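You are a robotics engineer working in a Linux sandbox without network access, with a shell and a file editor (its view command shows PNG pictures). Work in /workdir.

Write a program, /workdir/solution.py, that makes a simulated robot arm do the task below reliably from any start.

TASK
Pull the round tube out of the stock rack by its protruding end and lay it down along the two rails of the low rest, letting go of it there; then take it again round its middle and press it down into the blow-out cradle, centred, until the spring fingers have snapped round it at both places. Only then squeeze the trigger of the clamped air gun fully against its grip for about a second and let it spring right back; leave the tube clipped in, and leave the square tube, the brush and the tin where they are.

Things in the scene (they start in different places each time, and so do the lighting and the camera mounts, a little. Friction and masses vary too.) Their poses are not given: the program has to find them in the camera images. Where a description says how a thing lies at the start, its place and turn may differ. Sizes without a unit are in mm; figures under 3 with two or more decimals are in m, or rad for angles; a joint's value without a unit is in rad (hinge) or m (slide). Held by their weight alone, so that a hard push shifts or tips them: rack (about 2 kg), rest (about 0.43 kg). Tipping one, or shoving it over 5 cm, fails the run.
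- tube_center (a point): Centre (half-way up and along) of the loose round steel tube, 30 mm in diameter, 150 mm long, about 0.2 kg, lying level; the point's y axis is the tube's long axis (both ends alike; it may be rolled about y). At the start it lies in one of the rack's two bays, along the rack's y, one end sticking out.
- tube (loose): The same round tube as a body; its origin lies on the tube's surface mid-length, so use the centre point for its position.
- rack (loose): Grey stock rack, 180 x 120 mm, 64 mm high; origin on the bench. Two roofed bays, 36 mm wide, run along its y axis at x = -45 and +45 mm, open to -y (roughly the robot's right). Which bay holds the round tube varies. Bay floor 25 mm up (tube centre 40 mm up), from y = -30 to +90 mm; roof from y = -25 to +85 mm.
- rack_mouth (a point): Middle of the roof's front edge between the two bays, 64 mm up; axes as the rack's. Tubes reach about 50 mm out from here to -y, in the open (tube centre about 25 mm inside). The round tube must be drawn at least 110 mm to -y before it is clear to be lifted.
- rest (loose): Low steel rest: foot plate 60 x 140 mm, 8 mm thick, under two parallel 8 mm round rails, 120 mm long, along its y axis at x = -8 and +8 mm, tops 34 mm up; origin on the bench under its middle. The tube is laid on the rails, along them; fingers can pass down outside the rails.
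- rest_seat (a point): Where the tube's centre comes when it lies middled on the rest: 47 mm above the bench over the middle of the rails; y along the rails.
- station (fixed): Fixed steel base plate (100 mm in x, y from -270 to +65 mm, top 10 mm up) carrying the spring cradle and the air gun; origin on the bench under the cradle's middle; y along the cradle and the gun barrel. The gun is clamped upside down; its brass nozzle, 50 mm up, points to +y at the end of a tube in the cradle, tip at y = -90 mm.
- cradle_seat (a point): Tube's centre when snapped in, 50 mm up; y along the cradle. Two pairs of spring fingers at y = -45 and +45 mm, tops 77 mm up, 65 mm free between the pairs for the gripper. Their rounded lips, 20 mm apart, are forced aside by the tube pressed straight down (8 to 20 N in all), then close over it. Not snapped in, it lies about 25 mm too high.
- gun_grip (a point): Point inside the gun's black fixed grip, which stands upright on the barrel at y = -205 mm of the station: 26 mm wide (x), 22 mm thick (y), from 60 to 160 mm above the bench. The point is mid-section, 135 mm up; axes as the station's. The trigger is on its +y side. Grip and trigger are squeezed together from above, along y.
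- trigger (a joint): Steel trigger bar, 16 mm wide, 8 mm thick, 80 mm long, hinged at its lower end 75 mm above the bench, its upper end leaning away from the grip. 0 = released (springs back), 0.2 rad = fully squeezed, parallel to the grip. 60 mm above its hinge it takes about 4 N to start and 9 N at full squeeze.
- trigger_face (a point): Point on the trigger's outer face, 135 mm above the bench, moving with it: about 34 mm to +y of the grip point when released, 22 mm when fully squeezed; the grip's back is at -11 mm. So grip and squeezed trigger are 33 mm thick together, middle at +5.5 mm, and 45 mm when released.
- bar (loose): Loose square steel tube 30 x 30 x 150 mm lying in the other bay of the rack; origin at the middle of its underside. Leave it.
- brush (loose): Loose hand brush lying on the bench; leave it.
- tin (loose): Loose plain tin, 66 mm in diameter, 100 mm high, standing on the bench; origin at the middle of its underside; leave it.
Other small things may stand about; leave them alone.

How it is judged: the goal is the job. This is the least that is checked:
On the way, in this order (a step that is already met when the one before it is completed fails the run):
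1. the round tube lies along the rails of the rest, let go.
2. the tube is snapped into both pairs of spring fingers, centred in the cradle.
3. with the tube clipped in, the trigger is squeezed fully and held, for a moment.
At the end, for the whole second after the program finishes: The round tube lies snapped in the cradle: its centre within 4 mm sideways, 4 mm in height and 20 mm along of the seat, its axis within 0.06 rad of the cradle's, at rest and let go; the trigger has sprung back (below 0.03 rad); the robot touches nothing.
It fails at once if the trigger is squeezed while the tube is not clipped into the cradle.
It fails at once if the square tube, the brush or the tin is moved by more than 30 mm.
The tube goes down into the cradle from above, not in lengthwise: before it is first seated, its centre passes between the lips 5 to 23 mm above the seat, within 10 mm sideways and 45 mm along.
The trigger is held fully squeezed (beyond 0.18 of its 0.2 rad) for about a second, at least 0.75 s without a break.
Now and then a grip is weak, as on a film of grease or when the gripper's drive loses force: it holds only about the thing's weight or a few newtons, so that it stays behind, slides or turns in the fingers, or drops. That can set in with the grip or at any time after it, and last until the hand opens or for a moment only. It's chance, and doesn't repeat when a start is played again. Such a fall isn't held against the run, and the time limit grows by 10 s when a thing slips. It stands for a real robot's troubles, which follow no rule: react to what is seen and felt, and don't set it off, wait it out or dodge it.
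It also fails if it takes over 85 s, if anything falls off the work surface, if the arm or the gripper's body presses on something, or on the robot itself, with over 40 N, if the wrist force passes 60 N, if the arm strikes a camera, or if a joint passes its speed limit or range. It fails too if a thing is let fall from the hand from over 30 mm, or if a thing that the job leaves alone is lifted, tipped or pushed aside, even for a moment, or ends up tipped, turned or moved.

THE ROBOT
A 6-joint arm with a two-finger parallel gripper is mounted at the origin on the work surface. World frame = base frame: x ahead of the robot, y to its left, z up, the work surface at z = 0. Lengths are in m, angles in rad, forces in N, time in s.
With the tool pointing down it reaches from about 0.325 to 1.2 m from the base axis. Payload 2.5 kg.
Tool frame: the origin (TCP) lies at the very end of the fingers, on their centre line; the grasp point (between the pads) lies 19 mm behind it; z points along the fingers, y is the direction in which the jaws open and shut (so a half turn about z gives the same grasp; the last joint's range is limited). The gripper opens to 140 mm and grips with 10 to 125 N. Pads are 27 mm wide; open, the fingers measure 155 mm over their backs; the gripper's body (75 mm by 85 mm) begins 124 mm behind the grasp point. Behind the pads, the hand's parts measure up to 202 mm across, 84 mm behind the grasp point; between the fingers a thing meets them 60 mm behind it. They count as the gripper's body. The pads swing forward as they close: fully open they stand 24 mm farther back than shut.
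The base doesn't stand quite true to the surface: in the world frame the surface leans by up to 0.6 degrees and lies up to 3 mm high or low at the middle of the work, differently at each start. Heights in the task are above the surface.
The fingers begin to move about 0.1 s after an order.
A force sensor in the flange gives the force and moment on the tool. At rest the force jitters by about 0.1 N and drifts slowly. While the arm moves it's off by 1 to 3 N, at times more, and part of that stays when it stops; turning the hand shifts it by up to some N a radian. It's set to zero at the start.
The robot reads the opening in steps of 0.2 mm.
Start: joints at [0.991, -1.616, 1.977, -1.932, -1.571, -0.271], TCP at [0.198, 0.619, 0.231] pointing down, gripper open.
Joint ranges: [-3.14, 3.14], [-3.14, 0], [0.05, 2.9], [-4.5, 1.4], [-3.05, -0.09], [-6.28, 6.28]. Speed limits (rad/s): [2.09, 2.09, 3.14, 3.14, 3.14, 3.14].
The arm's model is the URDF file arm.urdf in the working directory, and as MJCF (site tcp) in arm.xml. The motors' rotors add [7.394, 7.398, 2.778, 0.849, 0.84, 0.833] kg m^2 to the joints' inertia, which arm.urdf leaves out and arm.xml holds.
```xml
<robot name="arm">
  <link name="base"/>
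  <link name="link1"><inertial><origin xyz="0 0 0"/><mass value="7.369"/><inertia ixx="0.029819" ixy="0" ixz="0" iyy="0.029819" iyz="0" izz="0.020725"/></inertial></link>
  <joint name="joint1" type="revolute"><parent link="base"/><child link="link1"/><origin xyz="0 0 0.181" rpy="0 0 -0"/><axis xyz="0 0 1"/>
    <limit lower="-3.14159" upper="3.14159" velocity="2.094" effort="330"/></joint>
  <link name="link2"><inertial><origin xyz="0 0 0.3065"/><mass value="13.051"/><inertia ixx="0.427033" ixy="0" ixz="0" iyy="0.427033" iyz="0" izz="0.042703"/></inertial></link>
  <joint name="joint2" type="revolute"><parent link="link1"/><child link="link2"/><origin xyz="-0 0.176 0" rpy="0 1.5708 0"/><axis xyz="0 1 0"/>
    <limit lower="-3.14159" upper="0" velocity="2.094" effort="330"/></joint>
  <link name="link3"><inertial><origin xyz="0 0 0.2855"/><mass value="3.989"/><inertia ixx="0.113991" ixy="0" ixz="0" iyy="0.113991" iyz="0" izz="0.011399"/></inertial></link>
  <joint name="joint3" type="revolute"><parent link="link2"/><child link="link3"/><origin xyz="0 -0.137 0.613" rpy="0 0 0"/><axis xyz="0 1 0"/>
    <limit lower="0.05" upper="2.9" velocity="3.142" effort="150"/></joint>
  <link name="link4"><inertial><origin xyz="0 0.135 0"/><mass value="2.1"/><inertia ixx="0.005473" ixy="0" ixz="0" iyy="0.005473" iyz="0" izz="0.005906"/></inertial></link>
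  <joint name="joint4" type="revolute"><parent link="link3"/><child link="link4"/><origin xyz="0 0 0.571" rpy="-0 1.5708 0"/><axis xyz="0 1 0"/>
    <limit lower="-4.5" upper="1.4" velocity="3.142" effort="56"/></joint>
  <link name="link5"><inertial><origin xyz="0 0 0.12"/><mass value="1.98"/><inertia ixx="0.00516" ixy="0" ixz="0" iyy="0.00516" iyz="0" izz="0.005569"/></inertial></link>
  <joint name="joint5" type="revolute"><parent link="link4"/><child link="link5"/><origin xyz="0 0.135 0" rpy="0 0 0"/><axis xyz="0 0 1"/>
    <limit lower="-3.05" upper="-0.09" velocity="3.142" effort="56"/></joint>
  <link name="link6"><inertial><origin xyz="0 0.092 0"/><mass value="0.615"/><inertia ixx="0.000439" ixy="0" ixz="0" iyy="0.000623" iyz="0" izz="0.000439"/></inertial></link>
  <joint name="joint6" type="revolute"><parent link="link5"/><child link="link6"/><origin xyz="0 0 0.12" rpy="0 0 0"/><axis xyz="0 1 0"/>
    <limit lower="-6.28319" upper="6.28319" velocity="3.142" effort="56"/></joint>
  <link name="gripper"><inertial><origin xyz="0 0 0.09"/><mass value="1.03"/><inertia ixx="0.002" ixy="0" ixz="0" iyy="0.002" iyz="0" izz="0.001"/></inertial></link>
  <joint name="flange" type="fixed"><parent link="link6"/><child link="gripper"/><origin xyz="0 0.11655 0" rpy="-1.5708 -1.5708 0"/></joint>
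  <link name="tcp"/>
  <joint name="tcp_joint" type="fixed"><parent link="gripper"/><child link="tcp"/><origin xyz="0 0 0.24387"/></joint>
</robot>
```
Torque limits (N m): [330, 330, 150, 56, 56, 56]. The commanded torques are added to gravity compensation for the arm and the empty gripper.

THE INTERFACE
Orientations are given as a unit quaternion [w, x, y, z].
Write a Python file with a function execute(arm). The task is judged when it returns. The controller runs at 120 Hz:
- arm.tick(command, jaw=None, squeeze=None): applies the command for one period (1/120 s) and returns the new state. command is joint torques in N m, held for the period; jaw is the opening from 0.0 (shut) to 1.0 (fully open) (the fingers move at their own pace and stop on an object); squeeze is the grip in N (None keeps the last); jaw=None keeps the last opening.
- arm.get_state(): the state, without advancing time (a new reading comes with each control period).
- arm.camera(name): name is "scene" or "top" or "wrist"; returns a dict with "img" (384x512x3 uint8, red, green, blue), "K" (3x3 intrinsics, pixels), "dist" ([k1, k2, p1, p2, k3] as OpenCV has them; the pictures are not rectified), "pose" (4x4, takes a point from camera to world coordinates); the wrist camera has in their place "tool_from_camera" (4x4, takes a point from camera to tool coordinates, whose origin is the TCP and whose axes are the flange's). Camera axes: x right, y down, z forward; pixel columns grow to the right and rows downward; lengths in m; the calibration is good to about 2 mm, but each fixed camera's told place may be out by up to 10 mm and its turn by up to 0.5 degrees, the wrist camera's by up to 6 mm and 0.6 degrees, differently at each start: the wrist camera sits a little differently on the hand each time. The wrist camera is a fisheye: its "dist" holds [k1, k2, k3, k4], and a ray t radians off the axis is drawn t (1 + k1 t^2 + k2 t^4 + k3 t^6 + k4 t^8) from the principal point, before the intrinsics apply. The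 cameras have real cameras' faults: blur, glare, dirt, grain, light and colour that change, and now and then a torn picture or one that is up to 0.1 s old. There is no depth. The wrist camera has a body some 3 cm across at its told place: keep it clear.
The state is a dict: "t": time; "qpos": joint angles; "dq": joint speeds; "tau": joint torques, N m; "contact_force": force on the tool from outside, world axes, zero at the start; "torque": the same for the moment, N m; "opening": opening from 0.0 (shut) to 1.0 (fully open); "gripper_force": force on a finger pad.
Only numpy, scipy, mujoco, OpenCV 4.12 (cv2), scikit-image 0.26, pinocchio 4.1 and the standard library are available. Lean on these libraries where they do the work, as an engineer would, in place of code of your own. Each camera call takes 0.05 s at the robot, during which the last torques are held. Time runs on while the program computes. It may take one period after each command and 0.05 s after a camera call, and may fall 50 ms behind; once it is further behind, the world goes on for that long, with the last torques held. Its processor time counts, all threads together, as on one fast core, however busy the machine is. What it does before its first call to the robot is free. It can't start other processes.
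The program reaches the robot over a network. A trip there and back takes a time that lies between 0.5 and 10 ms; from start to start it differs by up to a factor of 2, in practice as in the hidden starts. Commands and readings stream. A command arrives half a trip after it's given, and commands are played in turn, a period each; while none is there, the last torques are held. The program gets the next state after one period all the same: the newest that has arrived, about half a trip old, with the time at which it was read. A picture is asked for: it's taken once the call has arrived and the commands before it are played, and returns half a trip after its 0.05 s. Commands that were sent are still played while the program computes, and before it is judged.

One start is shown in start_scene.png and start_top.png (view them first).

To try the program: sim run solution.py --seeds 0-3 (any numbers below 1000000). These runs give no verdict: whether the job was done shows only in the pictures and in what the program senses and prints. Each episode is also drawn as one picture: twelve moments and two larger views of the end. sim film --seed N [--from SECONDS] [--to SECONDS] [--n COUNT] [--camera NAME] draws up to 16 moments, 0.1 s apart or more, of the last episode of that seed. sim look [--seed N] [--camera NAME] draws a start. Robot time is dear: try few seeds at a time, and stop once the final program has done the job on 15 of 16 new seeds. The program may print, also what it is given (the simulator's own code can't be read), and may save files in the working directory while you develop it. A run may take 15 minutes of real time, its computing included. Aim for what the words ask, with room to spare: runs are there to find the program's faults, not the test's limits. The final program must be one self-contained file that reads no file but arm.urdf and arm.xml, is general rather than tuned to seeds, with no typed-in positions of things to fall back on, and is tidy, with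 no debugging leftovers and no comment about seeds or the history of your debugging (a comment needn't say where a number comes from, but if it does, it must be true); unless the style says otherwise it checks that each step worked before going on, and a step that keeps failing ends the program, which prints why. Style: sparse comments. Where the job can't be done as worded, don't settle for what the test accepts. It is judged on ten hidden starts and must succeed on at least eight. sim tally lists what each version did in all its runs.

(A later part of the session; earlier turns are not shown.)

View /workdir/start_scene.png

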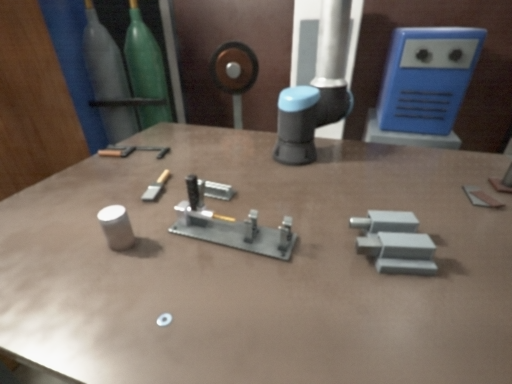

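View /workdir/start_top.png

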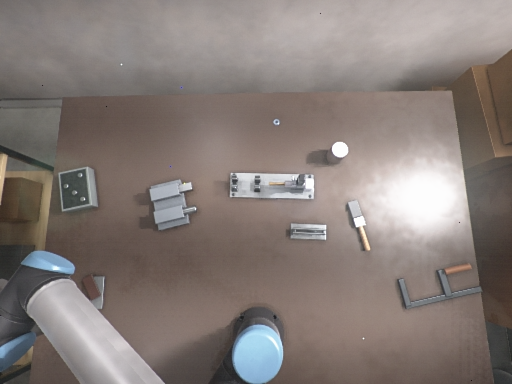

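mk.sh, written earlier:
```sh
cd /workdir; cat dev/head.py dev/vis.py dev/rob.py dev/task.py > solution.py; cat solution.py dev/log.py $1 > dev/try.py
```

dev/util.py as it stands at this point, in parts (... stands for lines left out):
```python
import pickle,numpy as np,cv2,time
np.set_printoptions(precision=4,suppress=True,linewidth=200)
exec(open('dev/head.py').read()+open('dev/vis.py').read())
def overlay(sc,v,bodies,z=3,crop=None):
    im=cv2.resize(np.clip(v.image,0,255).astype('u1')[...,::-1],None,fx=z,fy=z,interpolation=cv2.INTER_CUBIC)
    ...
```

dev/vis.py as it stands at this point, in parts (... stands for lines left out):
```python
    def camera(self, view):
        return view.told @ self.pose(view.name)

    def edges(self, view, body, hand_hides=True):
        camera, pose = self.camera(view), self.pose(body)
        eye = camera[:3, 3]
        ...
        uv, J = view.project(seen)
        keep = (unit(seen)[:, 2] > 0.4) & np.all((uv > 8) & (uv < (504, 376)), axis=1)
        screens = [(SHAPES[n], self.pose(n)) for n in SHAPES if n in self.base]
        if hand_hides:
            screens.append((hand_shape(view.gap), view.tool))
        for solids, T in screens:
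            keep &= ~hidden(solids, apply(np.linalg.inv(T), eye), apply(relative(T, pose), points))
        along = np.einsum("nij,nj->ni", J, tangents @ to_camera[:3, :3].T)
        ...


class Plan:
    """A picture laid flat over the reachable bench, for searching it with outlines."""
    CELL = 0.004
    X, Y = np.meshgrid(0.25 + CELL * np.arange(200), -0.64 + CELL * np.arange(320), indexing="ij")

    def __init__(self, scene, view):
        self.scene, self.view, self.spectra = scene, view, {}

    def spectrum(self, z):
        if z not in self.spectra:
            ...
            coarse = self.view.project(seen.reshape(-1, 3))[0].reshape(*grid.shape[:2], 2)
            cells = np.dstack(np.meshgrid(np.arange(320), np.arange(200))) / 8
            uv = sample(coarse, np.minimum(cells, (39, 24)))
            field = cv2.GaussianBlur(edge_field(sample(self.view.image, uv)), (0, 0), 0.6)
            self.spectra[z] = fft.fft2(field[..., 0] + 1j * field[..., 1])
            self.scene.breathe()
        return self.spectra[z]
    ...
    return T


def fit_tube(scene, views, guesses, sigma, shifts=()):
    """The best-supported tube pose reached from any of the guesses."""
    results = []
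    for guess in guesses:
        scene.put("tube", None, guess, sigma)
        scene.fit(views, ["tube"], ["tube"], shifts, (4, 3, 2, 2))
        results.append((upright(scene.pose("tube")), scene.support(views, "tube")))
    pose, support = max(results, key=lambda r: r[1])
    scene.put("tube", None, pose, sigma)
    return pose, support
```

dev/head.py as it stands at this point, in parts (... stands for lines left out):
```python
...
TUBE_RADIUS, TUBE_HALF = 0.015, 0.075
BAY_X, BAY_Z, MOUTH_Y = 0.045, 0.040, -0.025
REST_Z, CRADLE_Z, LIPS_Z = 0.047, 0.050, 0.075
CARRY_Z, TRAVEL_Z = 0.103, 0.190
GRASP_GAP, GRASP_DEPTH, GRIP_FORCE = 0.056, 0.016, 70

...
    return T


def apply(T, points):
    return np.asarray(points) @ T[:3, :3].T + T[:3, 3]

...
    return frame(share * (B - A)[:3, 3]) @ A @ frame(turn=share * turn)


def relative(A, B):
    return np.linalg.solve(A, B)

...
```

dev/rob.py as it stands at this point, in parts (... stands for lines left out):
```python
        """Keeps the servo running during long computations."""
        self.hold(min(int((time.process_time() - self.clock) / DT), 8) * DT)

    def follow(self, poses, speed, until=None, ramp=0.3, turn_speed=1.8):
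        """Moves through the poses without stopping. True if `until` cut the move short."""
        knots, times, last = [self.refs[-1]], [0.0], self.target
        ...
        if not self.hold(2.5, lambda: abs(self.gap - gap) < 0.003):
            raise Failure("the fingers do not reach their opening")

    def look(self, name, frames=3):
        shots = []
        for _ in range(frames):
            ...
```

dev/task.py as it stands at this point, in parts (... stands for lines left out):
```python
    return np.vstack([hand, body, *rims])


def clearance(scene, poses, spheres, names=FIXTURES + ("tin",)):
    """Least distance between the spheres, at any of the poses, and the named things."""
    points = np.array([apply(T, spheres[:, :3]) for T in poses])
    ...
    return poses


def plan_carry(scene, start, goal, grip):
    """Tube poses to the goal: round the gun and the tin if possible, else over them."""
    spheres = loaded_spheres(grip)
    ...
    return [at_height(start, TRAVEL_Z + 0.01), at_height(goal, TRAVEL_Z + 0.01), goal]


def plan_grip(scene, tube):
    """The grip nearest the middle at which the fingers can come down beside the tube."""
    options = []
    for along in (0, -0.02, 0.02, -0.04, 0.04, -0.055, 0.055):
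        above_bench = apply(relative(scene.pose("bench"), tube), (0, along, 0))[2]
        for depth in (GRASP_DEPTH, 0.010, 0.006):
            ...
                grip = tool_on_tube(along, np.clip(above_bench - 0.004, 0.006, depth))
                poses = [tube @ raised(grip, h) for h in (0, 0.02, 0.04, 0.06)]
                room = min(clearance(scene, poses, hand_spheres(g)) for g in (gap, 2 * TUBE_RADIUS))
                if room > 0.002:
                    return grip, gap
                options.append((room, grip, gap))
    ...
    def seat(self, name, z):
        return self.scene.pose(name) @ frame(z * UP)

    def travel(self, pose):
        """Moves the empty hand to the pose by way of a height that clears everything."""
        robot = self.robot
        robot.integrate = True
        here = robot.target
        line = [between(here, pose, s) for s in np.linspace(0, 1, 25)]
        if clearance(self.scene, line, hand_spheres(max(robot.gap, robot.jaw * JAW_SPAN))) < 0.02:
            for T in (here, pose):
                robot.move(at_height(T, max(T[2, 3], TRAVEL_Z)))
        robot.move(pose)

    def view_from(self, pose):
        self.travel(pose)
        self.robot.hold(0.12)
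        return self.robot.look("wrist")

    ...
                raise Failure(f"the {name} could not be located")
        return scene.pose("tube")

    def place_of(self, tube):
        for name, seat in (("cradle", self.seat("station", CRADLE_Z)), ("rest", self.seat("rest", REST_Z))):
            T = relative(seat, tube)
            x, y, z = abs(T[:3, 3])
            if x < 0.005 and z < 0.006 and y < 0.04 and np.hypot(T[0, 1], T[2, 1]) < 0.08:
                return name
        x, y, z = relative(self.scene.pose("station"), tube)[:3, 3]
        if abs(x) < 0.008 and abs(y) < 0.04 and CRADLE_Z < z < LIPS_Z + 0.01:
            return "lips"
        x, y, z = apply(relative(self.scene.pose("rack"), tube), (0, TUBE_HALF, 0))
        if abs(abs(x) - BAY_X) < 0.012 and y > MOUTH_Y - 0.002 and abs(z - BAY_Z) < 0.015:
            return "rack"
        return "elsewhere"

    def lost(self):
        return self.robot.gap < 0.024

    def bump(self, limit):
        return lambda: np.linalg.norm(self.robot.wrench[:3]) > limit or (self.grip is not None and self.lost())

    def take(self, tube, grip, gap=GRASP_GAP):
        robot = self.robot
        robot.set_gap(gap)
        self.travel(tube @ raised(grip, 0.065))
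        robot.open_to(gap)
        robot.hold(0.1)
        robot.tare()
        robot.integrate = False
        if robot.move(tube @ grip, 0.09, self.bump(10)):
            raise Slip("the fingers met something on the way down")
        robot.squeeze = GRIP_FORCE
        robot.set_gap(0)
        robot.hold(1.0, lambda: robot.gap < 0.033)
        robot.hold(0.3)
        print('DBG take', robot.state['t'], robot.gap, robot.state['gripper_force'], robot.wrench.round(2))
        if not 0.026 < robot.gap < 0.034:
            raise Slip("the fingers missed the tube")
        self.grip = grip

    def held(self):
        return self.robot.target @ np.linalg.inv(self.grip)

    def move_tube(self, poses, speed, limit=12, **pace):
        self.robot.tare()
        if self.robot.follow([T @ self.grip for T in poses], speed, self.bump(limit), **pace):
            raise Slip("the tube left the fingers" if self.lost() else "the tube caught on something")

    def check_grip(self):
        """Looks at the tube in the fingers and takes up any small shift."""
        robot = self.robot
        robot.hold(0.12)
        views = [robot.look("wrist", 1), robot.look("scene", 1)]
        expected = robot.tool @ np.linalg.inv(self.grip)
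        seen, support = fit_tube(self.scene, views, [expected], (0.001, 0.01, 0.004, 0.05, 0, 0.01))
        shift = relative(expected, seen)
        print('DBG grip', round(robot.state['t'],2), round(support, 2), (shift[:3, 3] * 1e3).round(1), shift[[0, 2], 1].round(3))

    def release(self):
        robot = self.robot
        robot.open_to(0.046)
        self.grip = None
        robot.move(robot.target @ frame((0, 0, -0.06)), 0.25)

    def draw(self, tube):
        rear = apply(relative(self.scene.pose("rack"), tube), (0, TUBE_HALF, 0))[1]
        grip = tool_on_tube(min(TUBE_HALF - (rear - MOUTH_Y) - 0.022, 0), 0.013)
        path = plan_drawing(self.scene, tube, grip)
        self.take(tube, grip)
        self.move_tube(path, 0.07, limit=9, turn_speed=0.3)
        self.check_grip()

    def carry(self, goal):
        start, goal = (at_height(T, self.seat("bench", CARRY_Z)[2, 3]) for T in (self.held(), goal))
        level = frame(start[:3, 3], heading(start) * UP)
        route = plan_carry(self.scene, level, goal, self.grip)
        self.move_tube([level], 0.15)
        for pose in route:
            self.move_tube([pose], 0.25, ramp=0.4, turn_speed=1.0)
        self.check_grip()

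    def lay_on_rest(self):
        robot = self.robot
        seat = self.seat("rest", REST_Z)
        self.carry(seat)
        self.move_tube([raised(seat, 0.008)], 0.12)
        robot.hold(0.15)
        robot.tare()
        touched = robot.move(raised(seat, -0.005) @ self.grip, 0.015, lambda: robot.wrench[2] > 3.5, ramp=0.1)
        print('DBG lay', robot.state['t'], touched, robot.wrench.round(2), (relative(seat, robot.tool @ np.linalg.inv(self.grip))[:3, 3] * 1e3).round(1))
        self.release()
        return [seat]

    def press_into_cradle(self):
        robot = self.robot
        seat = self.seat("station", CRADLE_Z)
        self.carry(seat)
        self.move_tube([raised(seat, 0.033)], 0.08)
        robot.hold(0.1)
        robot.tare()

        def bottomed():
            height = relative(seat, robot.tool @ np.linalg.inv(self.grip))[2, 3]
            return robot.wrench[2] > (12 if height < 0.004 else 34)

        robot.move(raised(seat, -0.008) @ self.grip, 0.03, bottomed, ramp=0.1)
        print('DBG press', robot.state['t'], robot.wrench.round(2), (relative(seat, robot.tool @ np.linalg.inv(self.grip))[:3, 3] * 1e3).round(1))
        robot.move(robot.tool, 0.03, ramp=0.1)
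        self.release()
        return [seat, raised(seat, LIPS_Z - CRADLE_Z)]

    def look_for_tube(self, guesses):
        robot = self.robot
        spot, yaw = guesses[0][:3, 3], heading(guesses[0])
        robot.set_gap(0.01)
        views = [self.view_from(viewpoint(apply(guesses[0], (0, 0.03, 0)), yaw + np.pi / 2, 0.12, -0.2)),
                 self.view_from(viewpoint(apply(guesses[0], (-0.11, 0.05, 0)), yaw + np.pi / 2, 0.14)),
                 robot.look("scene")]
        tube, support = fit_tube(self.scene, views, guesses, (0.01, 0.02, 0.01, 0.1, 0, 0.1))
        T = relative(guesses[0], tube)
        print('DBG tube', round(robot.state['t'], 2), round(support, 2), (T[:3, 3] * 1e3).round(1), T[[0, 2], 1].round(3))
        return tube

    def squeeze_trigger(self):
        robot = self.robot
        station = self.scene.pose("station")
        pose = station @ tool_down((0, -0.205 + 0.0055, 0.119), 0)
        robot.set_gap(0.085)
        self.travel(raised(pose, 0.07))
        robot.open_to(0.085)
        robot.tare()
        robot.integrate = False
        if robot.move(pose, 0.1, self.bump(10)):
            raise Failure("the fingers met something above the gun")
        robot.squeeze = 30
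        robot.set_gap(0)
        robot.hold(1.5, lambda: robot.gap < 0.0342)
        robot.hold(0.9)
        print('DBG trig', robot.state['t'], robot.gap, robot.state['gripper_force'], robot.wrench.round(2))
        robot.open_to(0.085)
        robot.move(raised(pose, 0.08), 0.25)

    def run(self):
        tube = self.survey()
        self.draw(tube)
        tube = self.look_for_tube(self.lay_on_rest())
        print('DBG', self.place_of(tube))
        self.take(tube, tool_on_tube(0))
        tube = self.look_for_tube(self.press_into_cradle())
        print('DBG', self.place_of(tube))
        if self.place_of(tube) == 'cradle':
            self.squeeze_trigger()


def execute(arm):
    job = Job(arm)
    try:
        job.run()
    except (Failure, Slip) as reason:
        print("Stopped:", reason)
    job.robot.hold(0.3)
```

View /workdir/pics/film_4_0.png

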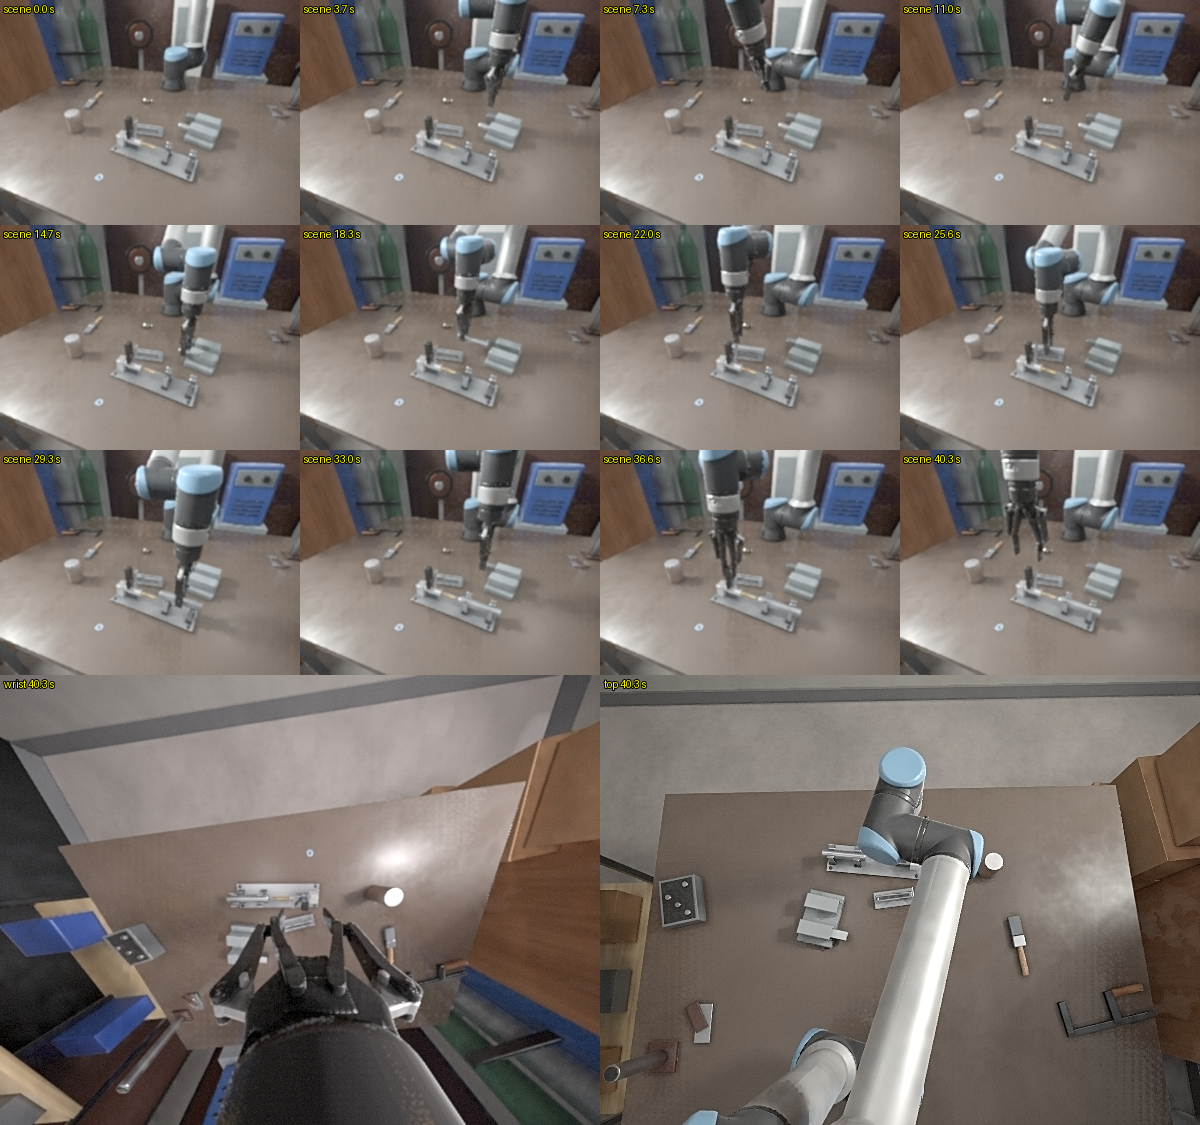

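```bash
cd /workdir; python - <<'E'
s=open('dev/vis.py').read()
s=s.replace('''    def __init__(self, scene, view):
        self.scene, self.view, self.spectra = scene, view, {}
''','''    def __init__(self, scene, view, earlier=None):
        self.scene, self.view, self.spectra = scene, view, {}
        self.earlier = earlier
''')
s=s.replace('''            field = cv2.GaussianBlur(edge_field(sample(self.view.image, uv)), (0, 0), 0.6)
''','''            field = edge_field(sample(self.view.image, uv))
            if self.earlier:
                field -= edge_field(sample(self.earlier.image, uv))
            field = cv2.GaussianBlur(field, (0, 0), 0.6)
''')
s=s.replace('''for searching it with outlines."""''','''for searching it with outlines.

    Edges that an `earlier` picture from the same camera already shows are discounted.
    """''')
s=s.replace('''    def edges(self, view, body, hand_hides=True):''','''    def edges(self, view, body):''')
s=s.replace('''        if hand_hides:
            screens.append((hand_shape(view.gap), view.tool))
        for solids, T in screens:''','''        for solids, T in screens + [(hand_shape(view.gap), view.tool)]:''')
s+='''
def refit_if_moved(scene, views, name):
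    offset, before = scene.offset[name].copy(), scene.support(views, name)
    scene.fit(views, [name], [name], shifts=(12, 4))
    if scene.support(views, name) < before + 0.12:
        scene.offset[name] = offset

'''
open('dev/vis.py','w').write(s)

h=open('dev/head.py').read()
h=h.replace('CARRY_Z, TRAVEL_Z = 0.103, 0.190','LOW_CARRY_Z, CARRY_Z, TRAVEL_Z = 0.072, 0.103, 0.190')
h=h.replace('''def apply(''','''def pitched(T, along, angle):
    """T turned about its own x axis through the point `along` its y axis."""
    return T @ frame((0, along, 0), (angle, 0, 0)) @ frame((0, -along, 0))


def apply(''')
h=h.replace('''def relative(''','''def swept(A, B):
    """Poses from A to B on an arc that keeps its distance from the base."""
    poses = []
    for share in np.linspace(0, 1, 25):
        T = between(A, B, share)
        T[:2, 3] = unit(T[:2, 3]) * ((1 - share) * np.linalg.norm(A[:2, 3]) + share * np.linalg.norm(B[:2, 3]))
        poses.append(T)
    return poses


def relative(''')
open('dev/head.py','w').write(h)

s=open('dev/rob.py').read()
s=s.replace('''    def look(self''','''    def close_on(self, width, force):
        """Closes fast to near the width, then gently. True if the fingers stop on something that wide."""
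        self.squeeze = force
        self.set_gap(width + 0.008)
        self.hold(0.6, lambda: self.gap < width + 0.026)
        for gap in np.arange(width + 0.008, width - 0.006, -0.05 * DT):
            self.set_gap(gap)
            self.hold(DT)
        self.set_gap(0)
        self.hold(0.3, lambda: self.gap < width + 0.001 and self.state["gripper_force"] > 0.8 * force)
        return abs(self.gap - width) < 0.004

    def look(self''')
open('dev/rob.py','w').write(s)

s=open('dev/task.py').read()
a=s.index('def plan_carry'); b=s.index('def plan_grip')
s=s[:a]+'''def plan_carry(scene, start, goal, grip, heights):
    """Level tube poses from above the start to above the goal, as low as a way round everything allows."""
    spheres = loaded_spheres(grip)
    bench, station = scene.pose("bench"), scene.pose("station")
    start = frame(start[:3, 3], heading(start) * UP)
    routes = [[start, goal]]
    for x in (-0.2, -0.14, 0.14):
        for y in (0.0, -0.1, -0.2, -0.3):
            via = between(start, goal, 0.5)
            via[:2, 3] = apply(station, (x, y, 0))[:2]
            if np.linalg.norm(via[:2, 3]) > 0.42:
                routes.append([start, via, goal])
    routes.sort(key=lambda route: np.linalg.norm(np.diff([T[:2, 3] for T in route], axis=0), axis=1).sum())
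    floor = goal[2, 3] - relative(bench, goal)[2, 3]
    for z in heights:
        for route in routes:
            route = [at_height(T, floor + z) for T in route]
            poses = [between(A, B, s) for A, B in zip(route, route[1:]) for s in np.linspace(0, 1, 25)]
            if clearance(scene, poses, spheres) > 0.007:
                return route
    return [at_height(T, floor + TRAVEL_Z + 0.01) for T in (start, goal)]


def plan_put_down(scene, tube, grip):
    """The nearest place on the bench with room for the tube and the opening fingers."""
    bench = scene.pose("bench")
    local = relative(bench, tube)
    flat = frame((*local[:2, 3], TUBE_RADIUS), heading(local) * UP)
    hand = hand_spheres(GRASP_GAP)
    hand[:, :3] = apply(grip, hand[:, :3])
    spheres = np.vstack([loaded_spheres(grip), hand])
    steps = np.arange(-0.15, 0.151, 0.025)
    for x, y in sorted(((x, y) for x in steps for y in steps), key=lambda offset: np.hypot(*offset)):
        pose = bench @ frame((x, y, 0)) @ flat
        if np.linalg.norm(pose[:2, 3]) > 0.40 and clearance(scene, [pose, raised(pose, 0.04)], spheres) > 0.004:
            return pose
    return bench @ flat


'''+s[b:]
s=s.replace('names=FIXTURES + ("tin",)','names=FIXTURES + ("bar", "tin")')
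s=s.replace('for along in (0, -0.02, 0.02, -0.04, 0.04, -0.055, 0.055):','for along in (0, -0.01, 0.01, -0.025, 0.025, -0.04, 0.04, -0.055, 0.055):')
s=s.replace('if room > 0.002:','if room > 0.001:')
a=s.index('    def travel('); b=s.index('    def view_from')
s=s[:a]+'''    def travel(self, pose):
        """Moves the empty hand to the pose, by way of a safe height if something is in the way."""
        robot = self.robot
        robot.integrate = True
        here = robot.target
        spheres = hand_spheres(max(robot.gap, robot.jaw * JAW_SPAN))
        enough = min(0.02, clearance(self.scene, [here, pose], spheres) - 0.002)
        if clearance(self.scene, swept(here, pose), spheres) < enough:
            high = [at_height(T, max(T[2, 3], TRAVEL_Z)) for T in (here, pose)]
            robot.move(high[0])
            robot.follow(swept(*high))
        robot.follow(swept(robot.target, pose))

'''+s[b:]
a=s.index('    def place_of(')
s=s[:a]+'''    def place_of(self, tube):
        for name, seat in (("cradle", self.seat("station", CRADLE_Z)), ("rest", self.seat("rest", REST_Z))):
            T = relative(seat, tube)
            x, y, z = abs(T[:3, 3])
            if x < 0.004 and z < 0.006 and y < 0.016 and np.hypot(T[0, 1], T[2, 1]) < 0.08:
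                return name
        x, y, z = apply(relative(self.scene.pose("rack"), tube), (0, TUBE_HALF, 0))
        if abs(abs(x) - BAY_X) < 0.012 and y > MOUTH_Y - 0.002 and abs(z - BAY_Z) < 0.015:
            return "rack"
        return "elsewhere"

    # -- finding the tube

    def look_for_tube(self, guesses, shifts=()):
        robot, near = self.robot, guesses[0]
        yaw = heading(near) + np.pi / 2
        robot.set_gap(0.01)
        views = [self.view_from(viewpoint(apply(near, (0, 0.03, 0)), yaw, 0.125, -0.2)),
                 self.view_from(viewpoint(apply(near, (-0.11, 0.05, 0)), yaw, 0.14)),
                 robot.look("scene")]
        tube, support = fit_tube(self.scene, views, guesses, (0.01, 0.02, 0.01, 0.1, 0, 0.1), shifts)
        for name in ("rest", "rack"):
            refit_if_moved(self.scene, views, name)
        T = relative(guesses[0], tube)
        print('DBG tube', round(robot.state['t'], 2), round(support, 2), (T[:3, 3] * 1e3).round(1), T[[0, 2], 1].round(3), self.place_of(tube))
        return tube if support > 0.27 else None

    def find_tube(self, guesses):
        """Looks where the tube should be; failing that, at whatever is new in the top picture."""
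        tube = self.look_for_tube(guesses) if guesses else None
        for _ in range(2):
            if tube is not None:
                break
            self.travel(self.home)
            plan = Plan(self.scene, self.robot.look("top"), self.first_top)
            scores, yaws = plan.search([solid("rod", (-15, 15), (-75, 75), (5, 35))], np.arange(-1.57, 1.57, 0.07))
            spot, score = plan.peak(scores, yaws)
            print('DBG spot', spot[:2, 3], heading(spot), score)
            spot = self.scene.pose("bench") @ spot
            lies = [(0.015, 0), (0.025, 0), (0.047, 0), (0.075, 0), (0.03, 0.2), (0.03, -0.2), (0.05, 0.45), (0.05, -0.45)]
            tube = self.look_for_tube([pitched(raised(spot, z), 0, pitch) for z, pitch in lies], shifts=(10,))
        if tube is None:
            raise Failure("the tube is nowhere to be seen")
        return tube

    # -- holding the tube

    def held(self):
        return self.robot.target @ np.linalg.inv(self.grip)

    def lost(self):
        return self.grip is not None and self.robot.gap < 0.024

    def bump(self, limit):
        return lambda: np.linalg.norm(self.robot.wrench[:3]) > limit or self.lost()

    def take(self, tube, grip, gap=GRASP_GAP):
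        robot = self.robot
        robot.set_gap(gap)
        self.travel(tube @ raised(grip, 0.065))
        robot.open_to(gap)
        robot.hold(0.1)
        robot.tare()
        robot.integrate = False
        if robot.move(tube @ grip, 0.08, self.bump(8)):
            raise Slip("the fingers met something on the way down")
        if not robot.close_on(2 * TUBE_RADIUS, GRIP_FORCE):
            raise Slip("the fingers missed the tube")
        robot.hold(0.15)
        print('DBG take', robot.state['t'], round(robot.gap, 4), round(robot.state['gripper_force'], 1), robot.wrench.round(2), grip[:3, 3])
        self.grip = grip

    def move_tube(self, poses, speed, limit=10, **pace):
        self.robot.tare()
        if self.robot.follow([T @ self.grip for T in poses], speed, self.bump(limit), **pace):
            raise Slip("the tube left the fingers" if self.lost() else "the tube caught on something")

    def see_held(self):
        """The tube's pose as seen in the fingers, and that pose relative to the one expected."""
        robot = self.robot
        robot.hold(0.12)
        views = [robot.look("wrist", 1), robot.look("scene", 1)]
        expected, along = robot.tool @ np.linalg.inv(self.grip), self.grip[1, 3]
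        slips = [(0, 0), (0.02, 0), (0, -0.2), (0.02, -0.2), (0, -0.45), (0, -0.8), (0, 0.3)]
        guesses = [pitched(expected, along, pitch) @ frame((0, slide, 0)) for slide, pitch in slips]
        seen, support = fit_tube(self.scene, views, guesses, (0.001, 0.01, 0.004, 0.05, 0, 0.01), bonus=0.04)
        shift = relative(expected, seen)
        print('DBG grip', round(robot.state['t'], 2), round(support, 2), (shift[:3, 3] * 1e3).round(1), shift[[0, 2], 1].round(3))
        return seen, shift

    def check_grip(self, pitch_limit=0.1):
        _, shift = self.see_held()
        _, slide, sink = apply(shift, (0, self.grip[1, 3], 0)) - (0, self.grip[1, 3], 0)
        if self.lost() or abs(shift[2, 1]) > pitch_limit or abs(slide) > 0.008 or sink < -0.009:
            raise Slip("the tube has moved in the fingers")
        if abs(slide) > 0.003:
            self.grip = frame((0, -slide, 0)) @ self.grip

    def lower_onto(self, pose):
        """Lowers the tube until it lies at the pose. If one end lands early, a light grip lets it level."""
        robot = self.robot
        robot.hold(0.1)
        robot.tare()
        near = raised(pose, 0.006) @ self.grip
        if robot.move(near, 0.06, self.bump(4.5), ramp=0.2) and not self.lost():
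            robot.squeeze = 10
            robot.hold(0.2)
            if robot.move(near, 0.04, self.bump(9), ramp=0.2):
                return
        if not self.lost():
            robot.move(raised(pose, -0.004) @ self.grip, 0.012, lambda: robot.wrench[2] > 3.5, ramp=0.1)
        print('DBG lay', robot.state['t'], robot.squeeze, robot.wrench.round(2), (relative(pose, robot.tool @ np.linalg.inv(self.grip))[:3, 3] * 1e3).round(1))

    def release(self):
        robot = self.robot
        robot.move(robot.tool, 0.03, ramp=0.1)
        robot.open_to(0.046)
        self.grip = None
        robot.move(robot.target @ frame((0, 0, -0.06)), 0.25)

    def recover(self, last_seen):
        """Sets down whatever is still in the fingers; returns guesses at where the tube now is."""
        robot = self.robot
        if self.grip is None:
            guesses = [last_seen]
        elif self.lost():
            rack = self.scene.pose("rack")
            guesses = []
            if self.place_of(last_seen) == "rack" and relative(rack, self.held())[1, 3] > -0.11:
                bay = np.sign(relative(rack, last_seen)[0, 3]) * BAY_X
                guesses = self.lies_in_bay(bay)
            elif np.linalg.norm((self.held() - last_seen)[:2, 3]) < 0.01:
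                guesses = [last_seen]
        else:
            seen, _ = self.see_held()
            guesses = [seen]
            if self.place_of(seen) == "rack":
                guesses += self.lies_in_bay(np.sign(relative(self.scene.pose("rack"), seen)[0, 3]) * BAY_X)
            elif self.place_of(seen) == "elsewhere":
                along = np.clip(relative(seen, robot.tool)[1, 3], -TUBE_HALF, TUBE_HALF)
                self.grip = tool_on_tube(along, min(-self.grip[2, 3], 0.013))
                spot = plan_put_down(self.scene, seen, self.grip)
                robot.tare()
                aside = np.linalg.norm((spot - seen)[:2, 3]) > 0.012
                if aside:
                    robot.move(frame((*(spot - seen)[:2, 3], 0)) @ robot.target, 0.1, self.bump(5))
                self.lower_onto(spot)
                guesses = [self.held(), spot]
        self.release()
        return guesses

    def lies_in_bay(self, bay):
        rack = self.scene.pose("rack")
        level = [rack @ frame((bay, -out, BAY_Z)) for out in np.arange(0, 0.1, 0.015)]
        tipped = [pitched(rack @ frame((bay, -out, BAY_Z)), out - 0.03, pitch)
                  for out, pitch in ((0.045, 0.08), (0.06, 0.12), (0.075, 0.18), (0.09, 0.19))]
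        return level[2:] + level[:2] + tipped

    # -- the steps

    def draw(self, tube):
        rear = apply(relative(self.scene.pose("rack"), tube), (0, TUBE_HALF, 0))[1]
        grip = tool_on_tube(min(TUBE_HALF - (rear - MOUTH_Y) - 0.022, 0), 0.013)
        path = plan_drawing(self.scene, tube, grip)
        print('DBG swing', heading(relative(self.scene.pose("rack"), path[-1])))
        self.take(tube, grip)
        self.move_tube(path, 0.07, limit=9, turn_speed=0.25)
        self.check_grip()
        if self.place_of(self.held()) == "rack":
            raise Slip("the tube is not yet clear of the roof")

    def carry(self, goal, heights, pitch_limit):
        lifted, *route = plan_carry(self.scene, self.held(), goal, self.grip, heights)
        print('DBG route', len(route), lifted[2, 3])
        self.move_tube([lifted], 0.15)
        for pose in route:
            self.check_grip()
            self.move_tube([pose], 0.25, ramp=0.4, turn_speed=1.0)
        self.check_grip(pitch_limit)

    def lay_on_rest(self):
        seat = self.seat("rest", REST_Z)
        self.carry(seat, (LOW_CARRY_Z, CARRY_Z), 0.3)
        self.lower_onto(seat)
        self.release()
        return [seat, seat @ frame((0, 0.015, 0)), seat @ frame((0, -0.015, 0))]

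    def press_into_cradle(self):
        robot = self.robot
        seat = self.seat("station", CRADLE_Z)
        self.carry(seat, (CARRY_Z,), 0.1)
        self.move_tube([raised(seat, 0.034)], 0.08)
        robot.hold(0.1)
        robot.tare()
        if not robot.move(raised(seat, 0.006) @ self.grip, 0.03, self.bump(28), ramp=0.1):
            robot.move(raised(seat, -0.006) @ self.grip, 0.01, self.bump(22), ramp=0.1)
        print('DBG press', robot.state['t'], robot.wrench.round(2), (relative(seat, robot.tool @ np.linalg.inv(self.grip))[:3, 3] * 1e3).round(1))
        self.release()
        return [seat, raised(seat, LIPS_Z - CRADLE_Z), pitched(seat, -0.045, 0.27), pitched(seat, 0.045, -0.27)]

    def clip_tube_in(self, tube):
        """Takes the next step that the tube's place calls for, until it is seen in the cradle."""
        rested = False
        for _ in range(8):
            place = self.place_of(tube)
            rested |= place == "rest"
            if rested and place == "cradle":
                return
            try:
                if place == "rack":
                    self.draw(tube)
                else:
                    self.take(tube, *plan_grip(self.scene, tube))
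                centred = abs(self.grip[1, 3]) < 0.012
                guesses = self.press_into_cradle() if rested and centred else self.lay_on_rest()
            except Slip as reason:
                print(f"{self.robot.state['t']:.1f} s: {reason}; trying again")
                guesses = self.recover(tube)
            tube = self.find_tube(guesses)
        raise Failure("the tube could not be brought into the cradle")

    def squeeze_trigger(self):
        robot = self.robot
        pose = self.scene.pose("station") @ tool_down((0, -0.205 + 0.0055, 0.119), 0)
        wide, squeezed = 0.085, 0.033
        robot.set_gap(wide)
        self.travel(raised(pose, 0.07))
        robot.open_to(wide)
        robot.tare()
        robot.integrate = False
        if robot.move(pose, 0.1, self.bump(10)):
            robot.move(raised(pose, 0.08), 0.25)
            raise Failure("the fingers met something above the gun")
        for _ in range(4):
            held = robot.close_on(squeezed, 30) and not robot.hold(0.85, lambda: robot.gap > squeezed + 0.0014)
            print('DBG trig', robot.state['t'], held, robot.gap, robot.state['gripper_force'], robot.wrench.round(2))
            robot.set_gap(wide)
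            # The trigger presses on the opening finger for as long as it follows it.
            robot.hold(1.0, lambda: robot.gap > 0.04 and robot.state["gripper_force"] < 0.1)
            followed = robot.gap > 0.055
            print('DBG back', robot.gap)
            robot.open_to(wide)
            if held:
                break
            print(f"{robot.state['t']:.1f} s: the trigger was not held fully; trying again")
        robot.move(raised(pose, 0.08), 0.25)
        if not held:
            raise Failure("the trigger could not be held squeezed")
        if not followed:
            raise Failure("the trigger was not felt to spring back")


def execute(arm):
    job = Job(arm)
    try:
        job.clip_tube_in(job.survey())
        job.squeeze_trigger()
        print("Done: the tube is clipped in and blown out.")
    except Failure as reason:
        print("Stopped:", reason)
    job.robot.hold(0.3)
'''
open('dev/task.py','w').write(s)
s=open('dev/rob.py').read()
s=s.replace('def follow(self, poses, speed, until','def follow(self, poses, speed=0.45, until')
open('dev/rob.py','w').write(s)
s=open('dev/vis.py').read()
s=s.replace('''sigma, shifts=()):
    """The best-supported tube pose reached from any of the guesses."""''','''sigma, shifts=(), bonus=0.0):
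    """The best-supported tube pose reached from any of the guesses; the first guess gets the bonus."""''')
s=s.replace('''    pose, support = max(results, key=lambda r: r[1])
''','''    print('DBG  fits', [round(float(r[1]), 2) for r in results])
    pose, support = max(results, key=lambda r: r[1] + bonus * (r is results[0]))
''')
open('dev/vis.py','w').write(s)
E
sh dev/mk.sh; time sim run dev/try.py --seeds 2,11,14,8
```

```text
seed 2: stopped at 1.03 s: the program stopped with an error, or used up its computing time (1.03 s)
  peaks (forces smoothed over 0.04 s; joint_speed as a share of its limit): {'wrist_N': 0.38, 'joint_speed': 0.0}
  printed:
    Traceback (most recent call last):
      File "/workdir/dev/try.py", line 1086, in execute
        try: _ex(arm)
             ~~~^^^^^
      File "/workdir/dev/try.py", line 1056, in execute
        job.clip_tube_in(job.survey())
                         ~~~~~~~~~~^^
      File "/workdir/dev/try.py", line 1081, in g
        return f(self,*a,**k)
      File "/workdir/dev/try.py", line 790, in survey
        views.append(self.view_from(viewpoint(apply(thing, spot), heading(thing) + yaw, height, tilt)))
                     ~~~~~~~~~~~~~~^^^^^^^^^^^^^^^^^^^^^^^^^^^^^^^^^^^^^^^^^^^^^^^^^^^^^^^^^^^^^^^^^^^
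      File "/workdir/dev/try.py", line 771, in view_from
        self.travel(pose)
        ~~~~~~~~~~~^^^^^^
      File "/workdir/dev/try.py", line 763, in travel
        enough = min(0.02, clearance(self.scene, [here, pose], spheres) - 0.002)
                           ~~~~~~~~~^^^^^^^^^^^^^^^^^^^^^^^^^^^^^^^^^^^
      File "/workdir/dev/try.py", line 649, in clearance
        local = apply(np.linalg.inv(scene.pose(name)), points)
                                    ~~~~~~~~~~^^^^^^
      File "/workdir/dev/try.py", line 243, in pose
        offset = self.offset[name]
                 ~~~~~~~~~~~^^^^^^
    KeyError: 'bar'
    log 152291
seed 11: stopped at 1.07 s: the program stopped with an error, or used up its computing time (1.07 s, 0.05 s of it while the program computed)
  peaks (forces smoothed over 0.04 s; joint_speed as a share of its limit): {'wrist_N': 0.43, 'joint_speed': 0.0}
  printed:
    Traceback (most recent call last):
      File "/workdir/dev/try.py", line 1086, in execute
        try: _ex(arm)
             ~~~^^^^^
      File "/workdir/dev/try.py", line 1056, in execute
        job.clip_tube_in(job.survey())
                         ~~~~~~~~~~^^
      File "/workdir/dev/try.py", line 1081, in g
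        return f(self,*a,**k)
      File "/workdir/dev/try.py", line 790, in survey
        views.append(self.view_from(viewpoint(apply(thing, spot), heading(thing) + yaw, height, tilt)))
                     ~~~~~~~~~~~~~~^^^^^^^^^^^^^^^^^^^^^^^^^^^^^^^^^^^^^^^^^^^^^^^^^^^^^^^^^^^^^^^^^^^
      File "/workdir/dev/try.py", line 771, in view_from
        self.travel(pose)
        ~~~~~~~~~~~^^^^^^
      File "/workdir/dev/try.py", line 763, in travel
        enough = min(0.02, clearance(self.scene, [here, pose], spheres) - 0.002)
                           ~~~~~~~~~^^^^^^^^^^^^^^^^^^^^^^^^^^^^^^^^^^^
      File "/workdir/dev/try.py", line 649, in clearance
        local = apply(np.linalg.inv(scene.pose(name)), points)
                                    ~~~~~~~~~~^^^^^^
      File "/workdir/dev/try.py", line 243, in pose
        offset = self.offset[name]
                 ~~~~~~~~~~~^^^^^^
    KeyError: 'bar'
    log 152367
seed 14: stopped at 1.09 s: the program stopped with an error, or used up its computing time (1.09 s, 0.05 s of it while the program computed)
  peaks (forces smoothed over 0.04 s; joint_speed as a share of its limit): {'wrist_N': 0.37, 'joint_speed': 0.0}
  printed:
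    Traceback (most recent call last):
      File "/workdir/dev/try.py", line 1086, in execute
        try: _ex(arm)
             ~~~^^^^^
      File "/workdir/dev/try.py", line 1056, in execute
        job.clip_tube_in(job.survey())
                         ~~~~~~~~~~^^
      File "/workdir/dev/try.py", line 1081, in g
        return f(self,*a,**k)
      File "/workdir/dev/try.py", line 790, in survey
        views.append(self.view_from(viewpoint(apply(thing, spot), heading(thing) + yaw, height, tilt)))
                     ~~~~~~~~~~~~~~^^^^^^^^^^^^^^^^^^^^^^^^^^^^^^^^^^^^^^^^^^^^^^^^^^^^^^^^^^^^^^^^^^^
      File "/workdir/dev/try.py", line 771, in view_from
        self.travel(pose)
        ~~~~~~~~~~~^^^^^^
      File "/workdir/dev/try.py", line 763, in travel
        enough = min(0.02, clearance(self.scene, [here, pose], spheres) - 0.002)
                           ~~~~~~~~~^^^^^^^^^^^^^^^^^^^^^^^^^^^^^^^^^^^
      File "/workdir/dev/try.py", line 649, in clearance
        local = apply(np.linalg.inv(scene.pose(name)), points)
                                    ~~~~~~~~~~^^^^^^
      File "/workdir/dev/try.py", line 243, in pose
        offset = self.offset[name]
                 ~~~~~~~~~~~^^^^^^
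    KeyError: 'bar'
    log 152663
seed 8: stopped at 1.12 s: the program stopped with an error, or used up its computing time (1.12 s, 0.06 s of it while the program computed)
  peaks (forces smoothed over 0.04 s; joint_speed as a share of its limit): {'wrist_N': 0.39, 'joint_speed': 0.0}
  printed:
    Traceback (most recent call last):
      File "/workdir/dev/try.py", line 1086, in execute
        try: _ex(arm)
             ~~~^^^^^
      File "/workdir/dev/try.py", line 1056, in execute
        job.clip_tube_in(job.survey())
                         ~~~~~~~~~~^^
      File "/workdir/dev/try.py", line 1081, in g
        return f(self,*a,**k)
      File "/workdir/dev/try.py", line 790, in survey
        views.append(self.view_from(viewpoint(apply(thing, spot), heading(thing) + yaw, height, tilt)))
                     ~~~~~~~~~~~~~~^^^^^^^^^^^^^^^^^^^^^^^^^^^^^^^^^^^^^^^^^^^^^^^^^^^^^^^^^^^^^^^^^^^
      File "/workdir/dev/try.py", line 771, in view_from
        self.travel(pose)
        ~~~~~~~~~~~^^^^^^
      File "/workdir/dev/try.py", line 763, in travel
        enough = min(0.02, clearance(self.scene, [here, pose], spheres) - 0.002)
                           ~~~~~~~~~^^^^^^^^^^^^^^^^^^^^^^^^^^^^^^^^^^^
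      File "/workdir/dev/try.py", line 649, in clearance
        local = apply(np.linalg.inv(scene.pose(name)), points)
                                    ~~~~~~~~~~^^^^^^
      File "/workdir/dev/try.py", line 243, in pose
        offset = self.offset[name]
                 ~~~~~~~~~~~^^^^^^
    KeyError: 'bar'
    log 153942
seed 2 drawn, picture: /workdir/pics/film_8_2.png
seed 8 drawn, picture: /workdir/pics/film_8_8.png
seed 11 drawn, picture: /workdir/pics/film_8_11.png
seed 14 drawn, picture: /workdir/pics/film_8_14.png
4 run

real	0m21.126s
user	0m0.049s
sys	0m0.005s
```

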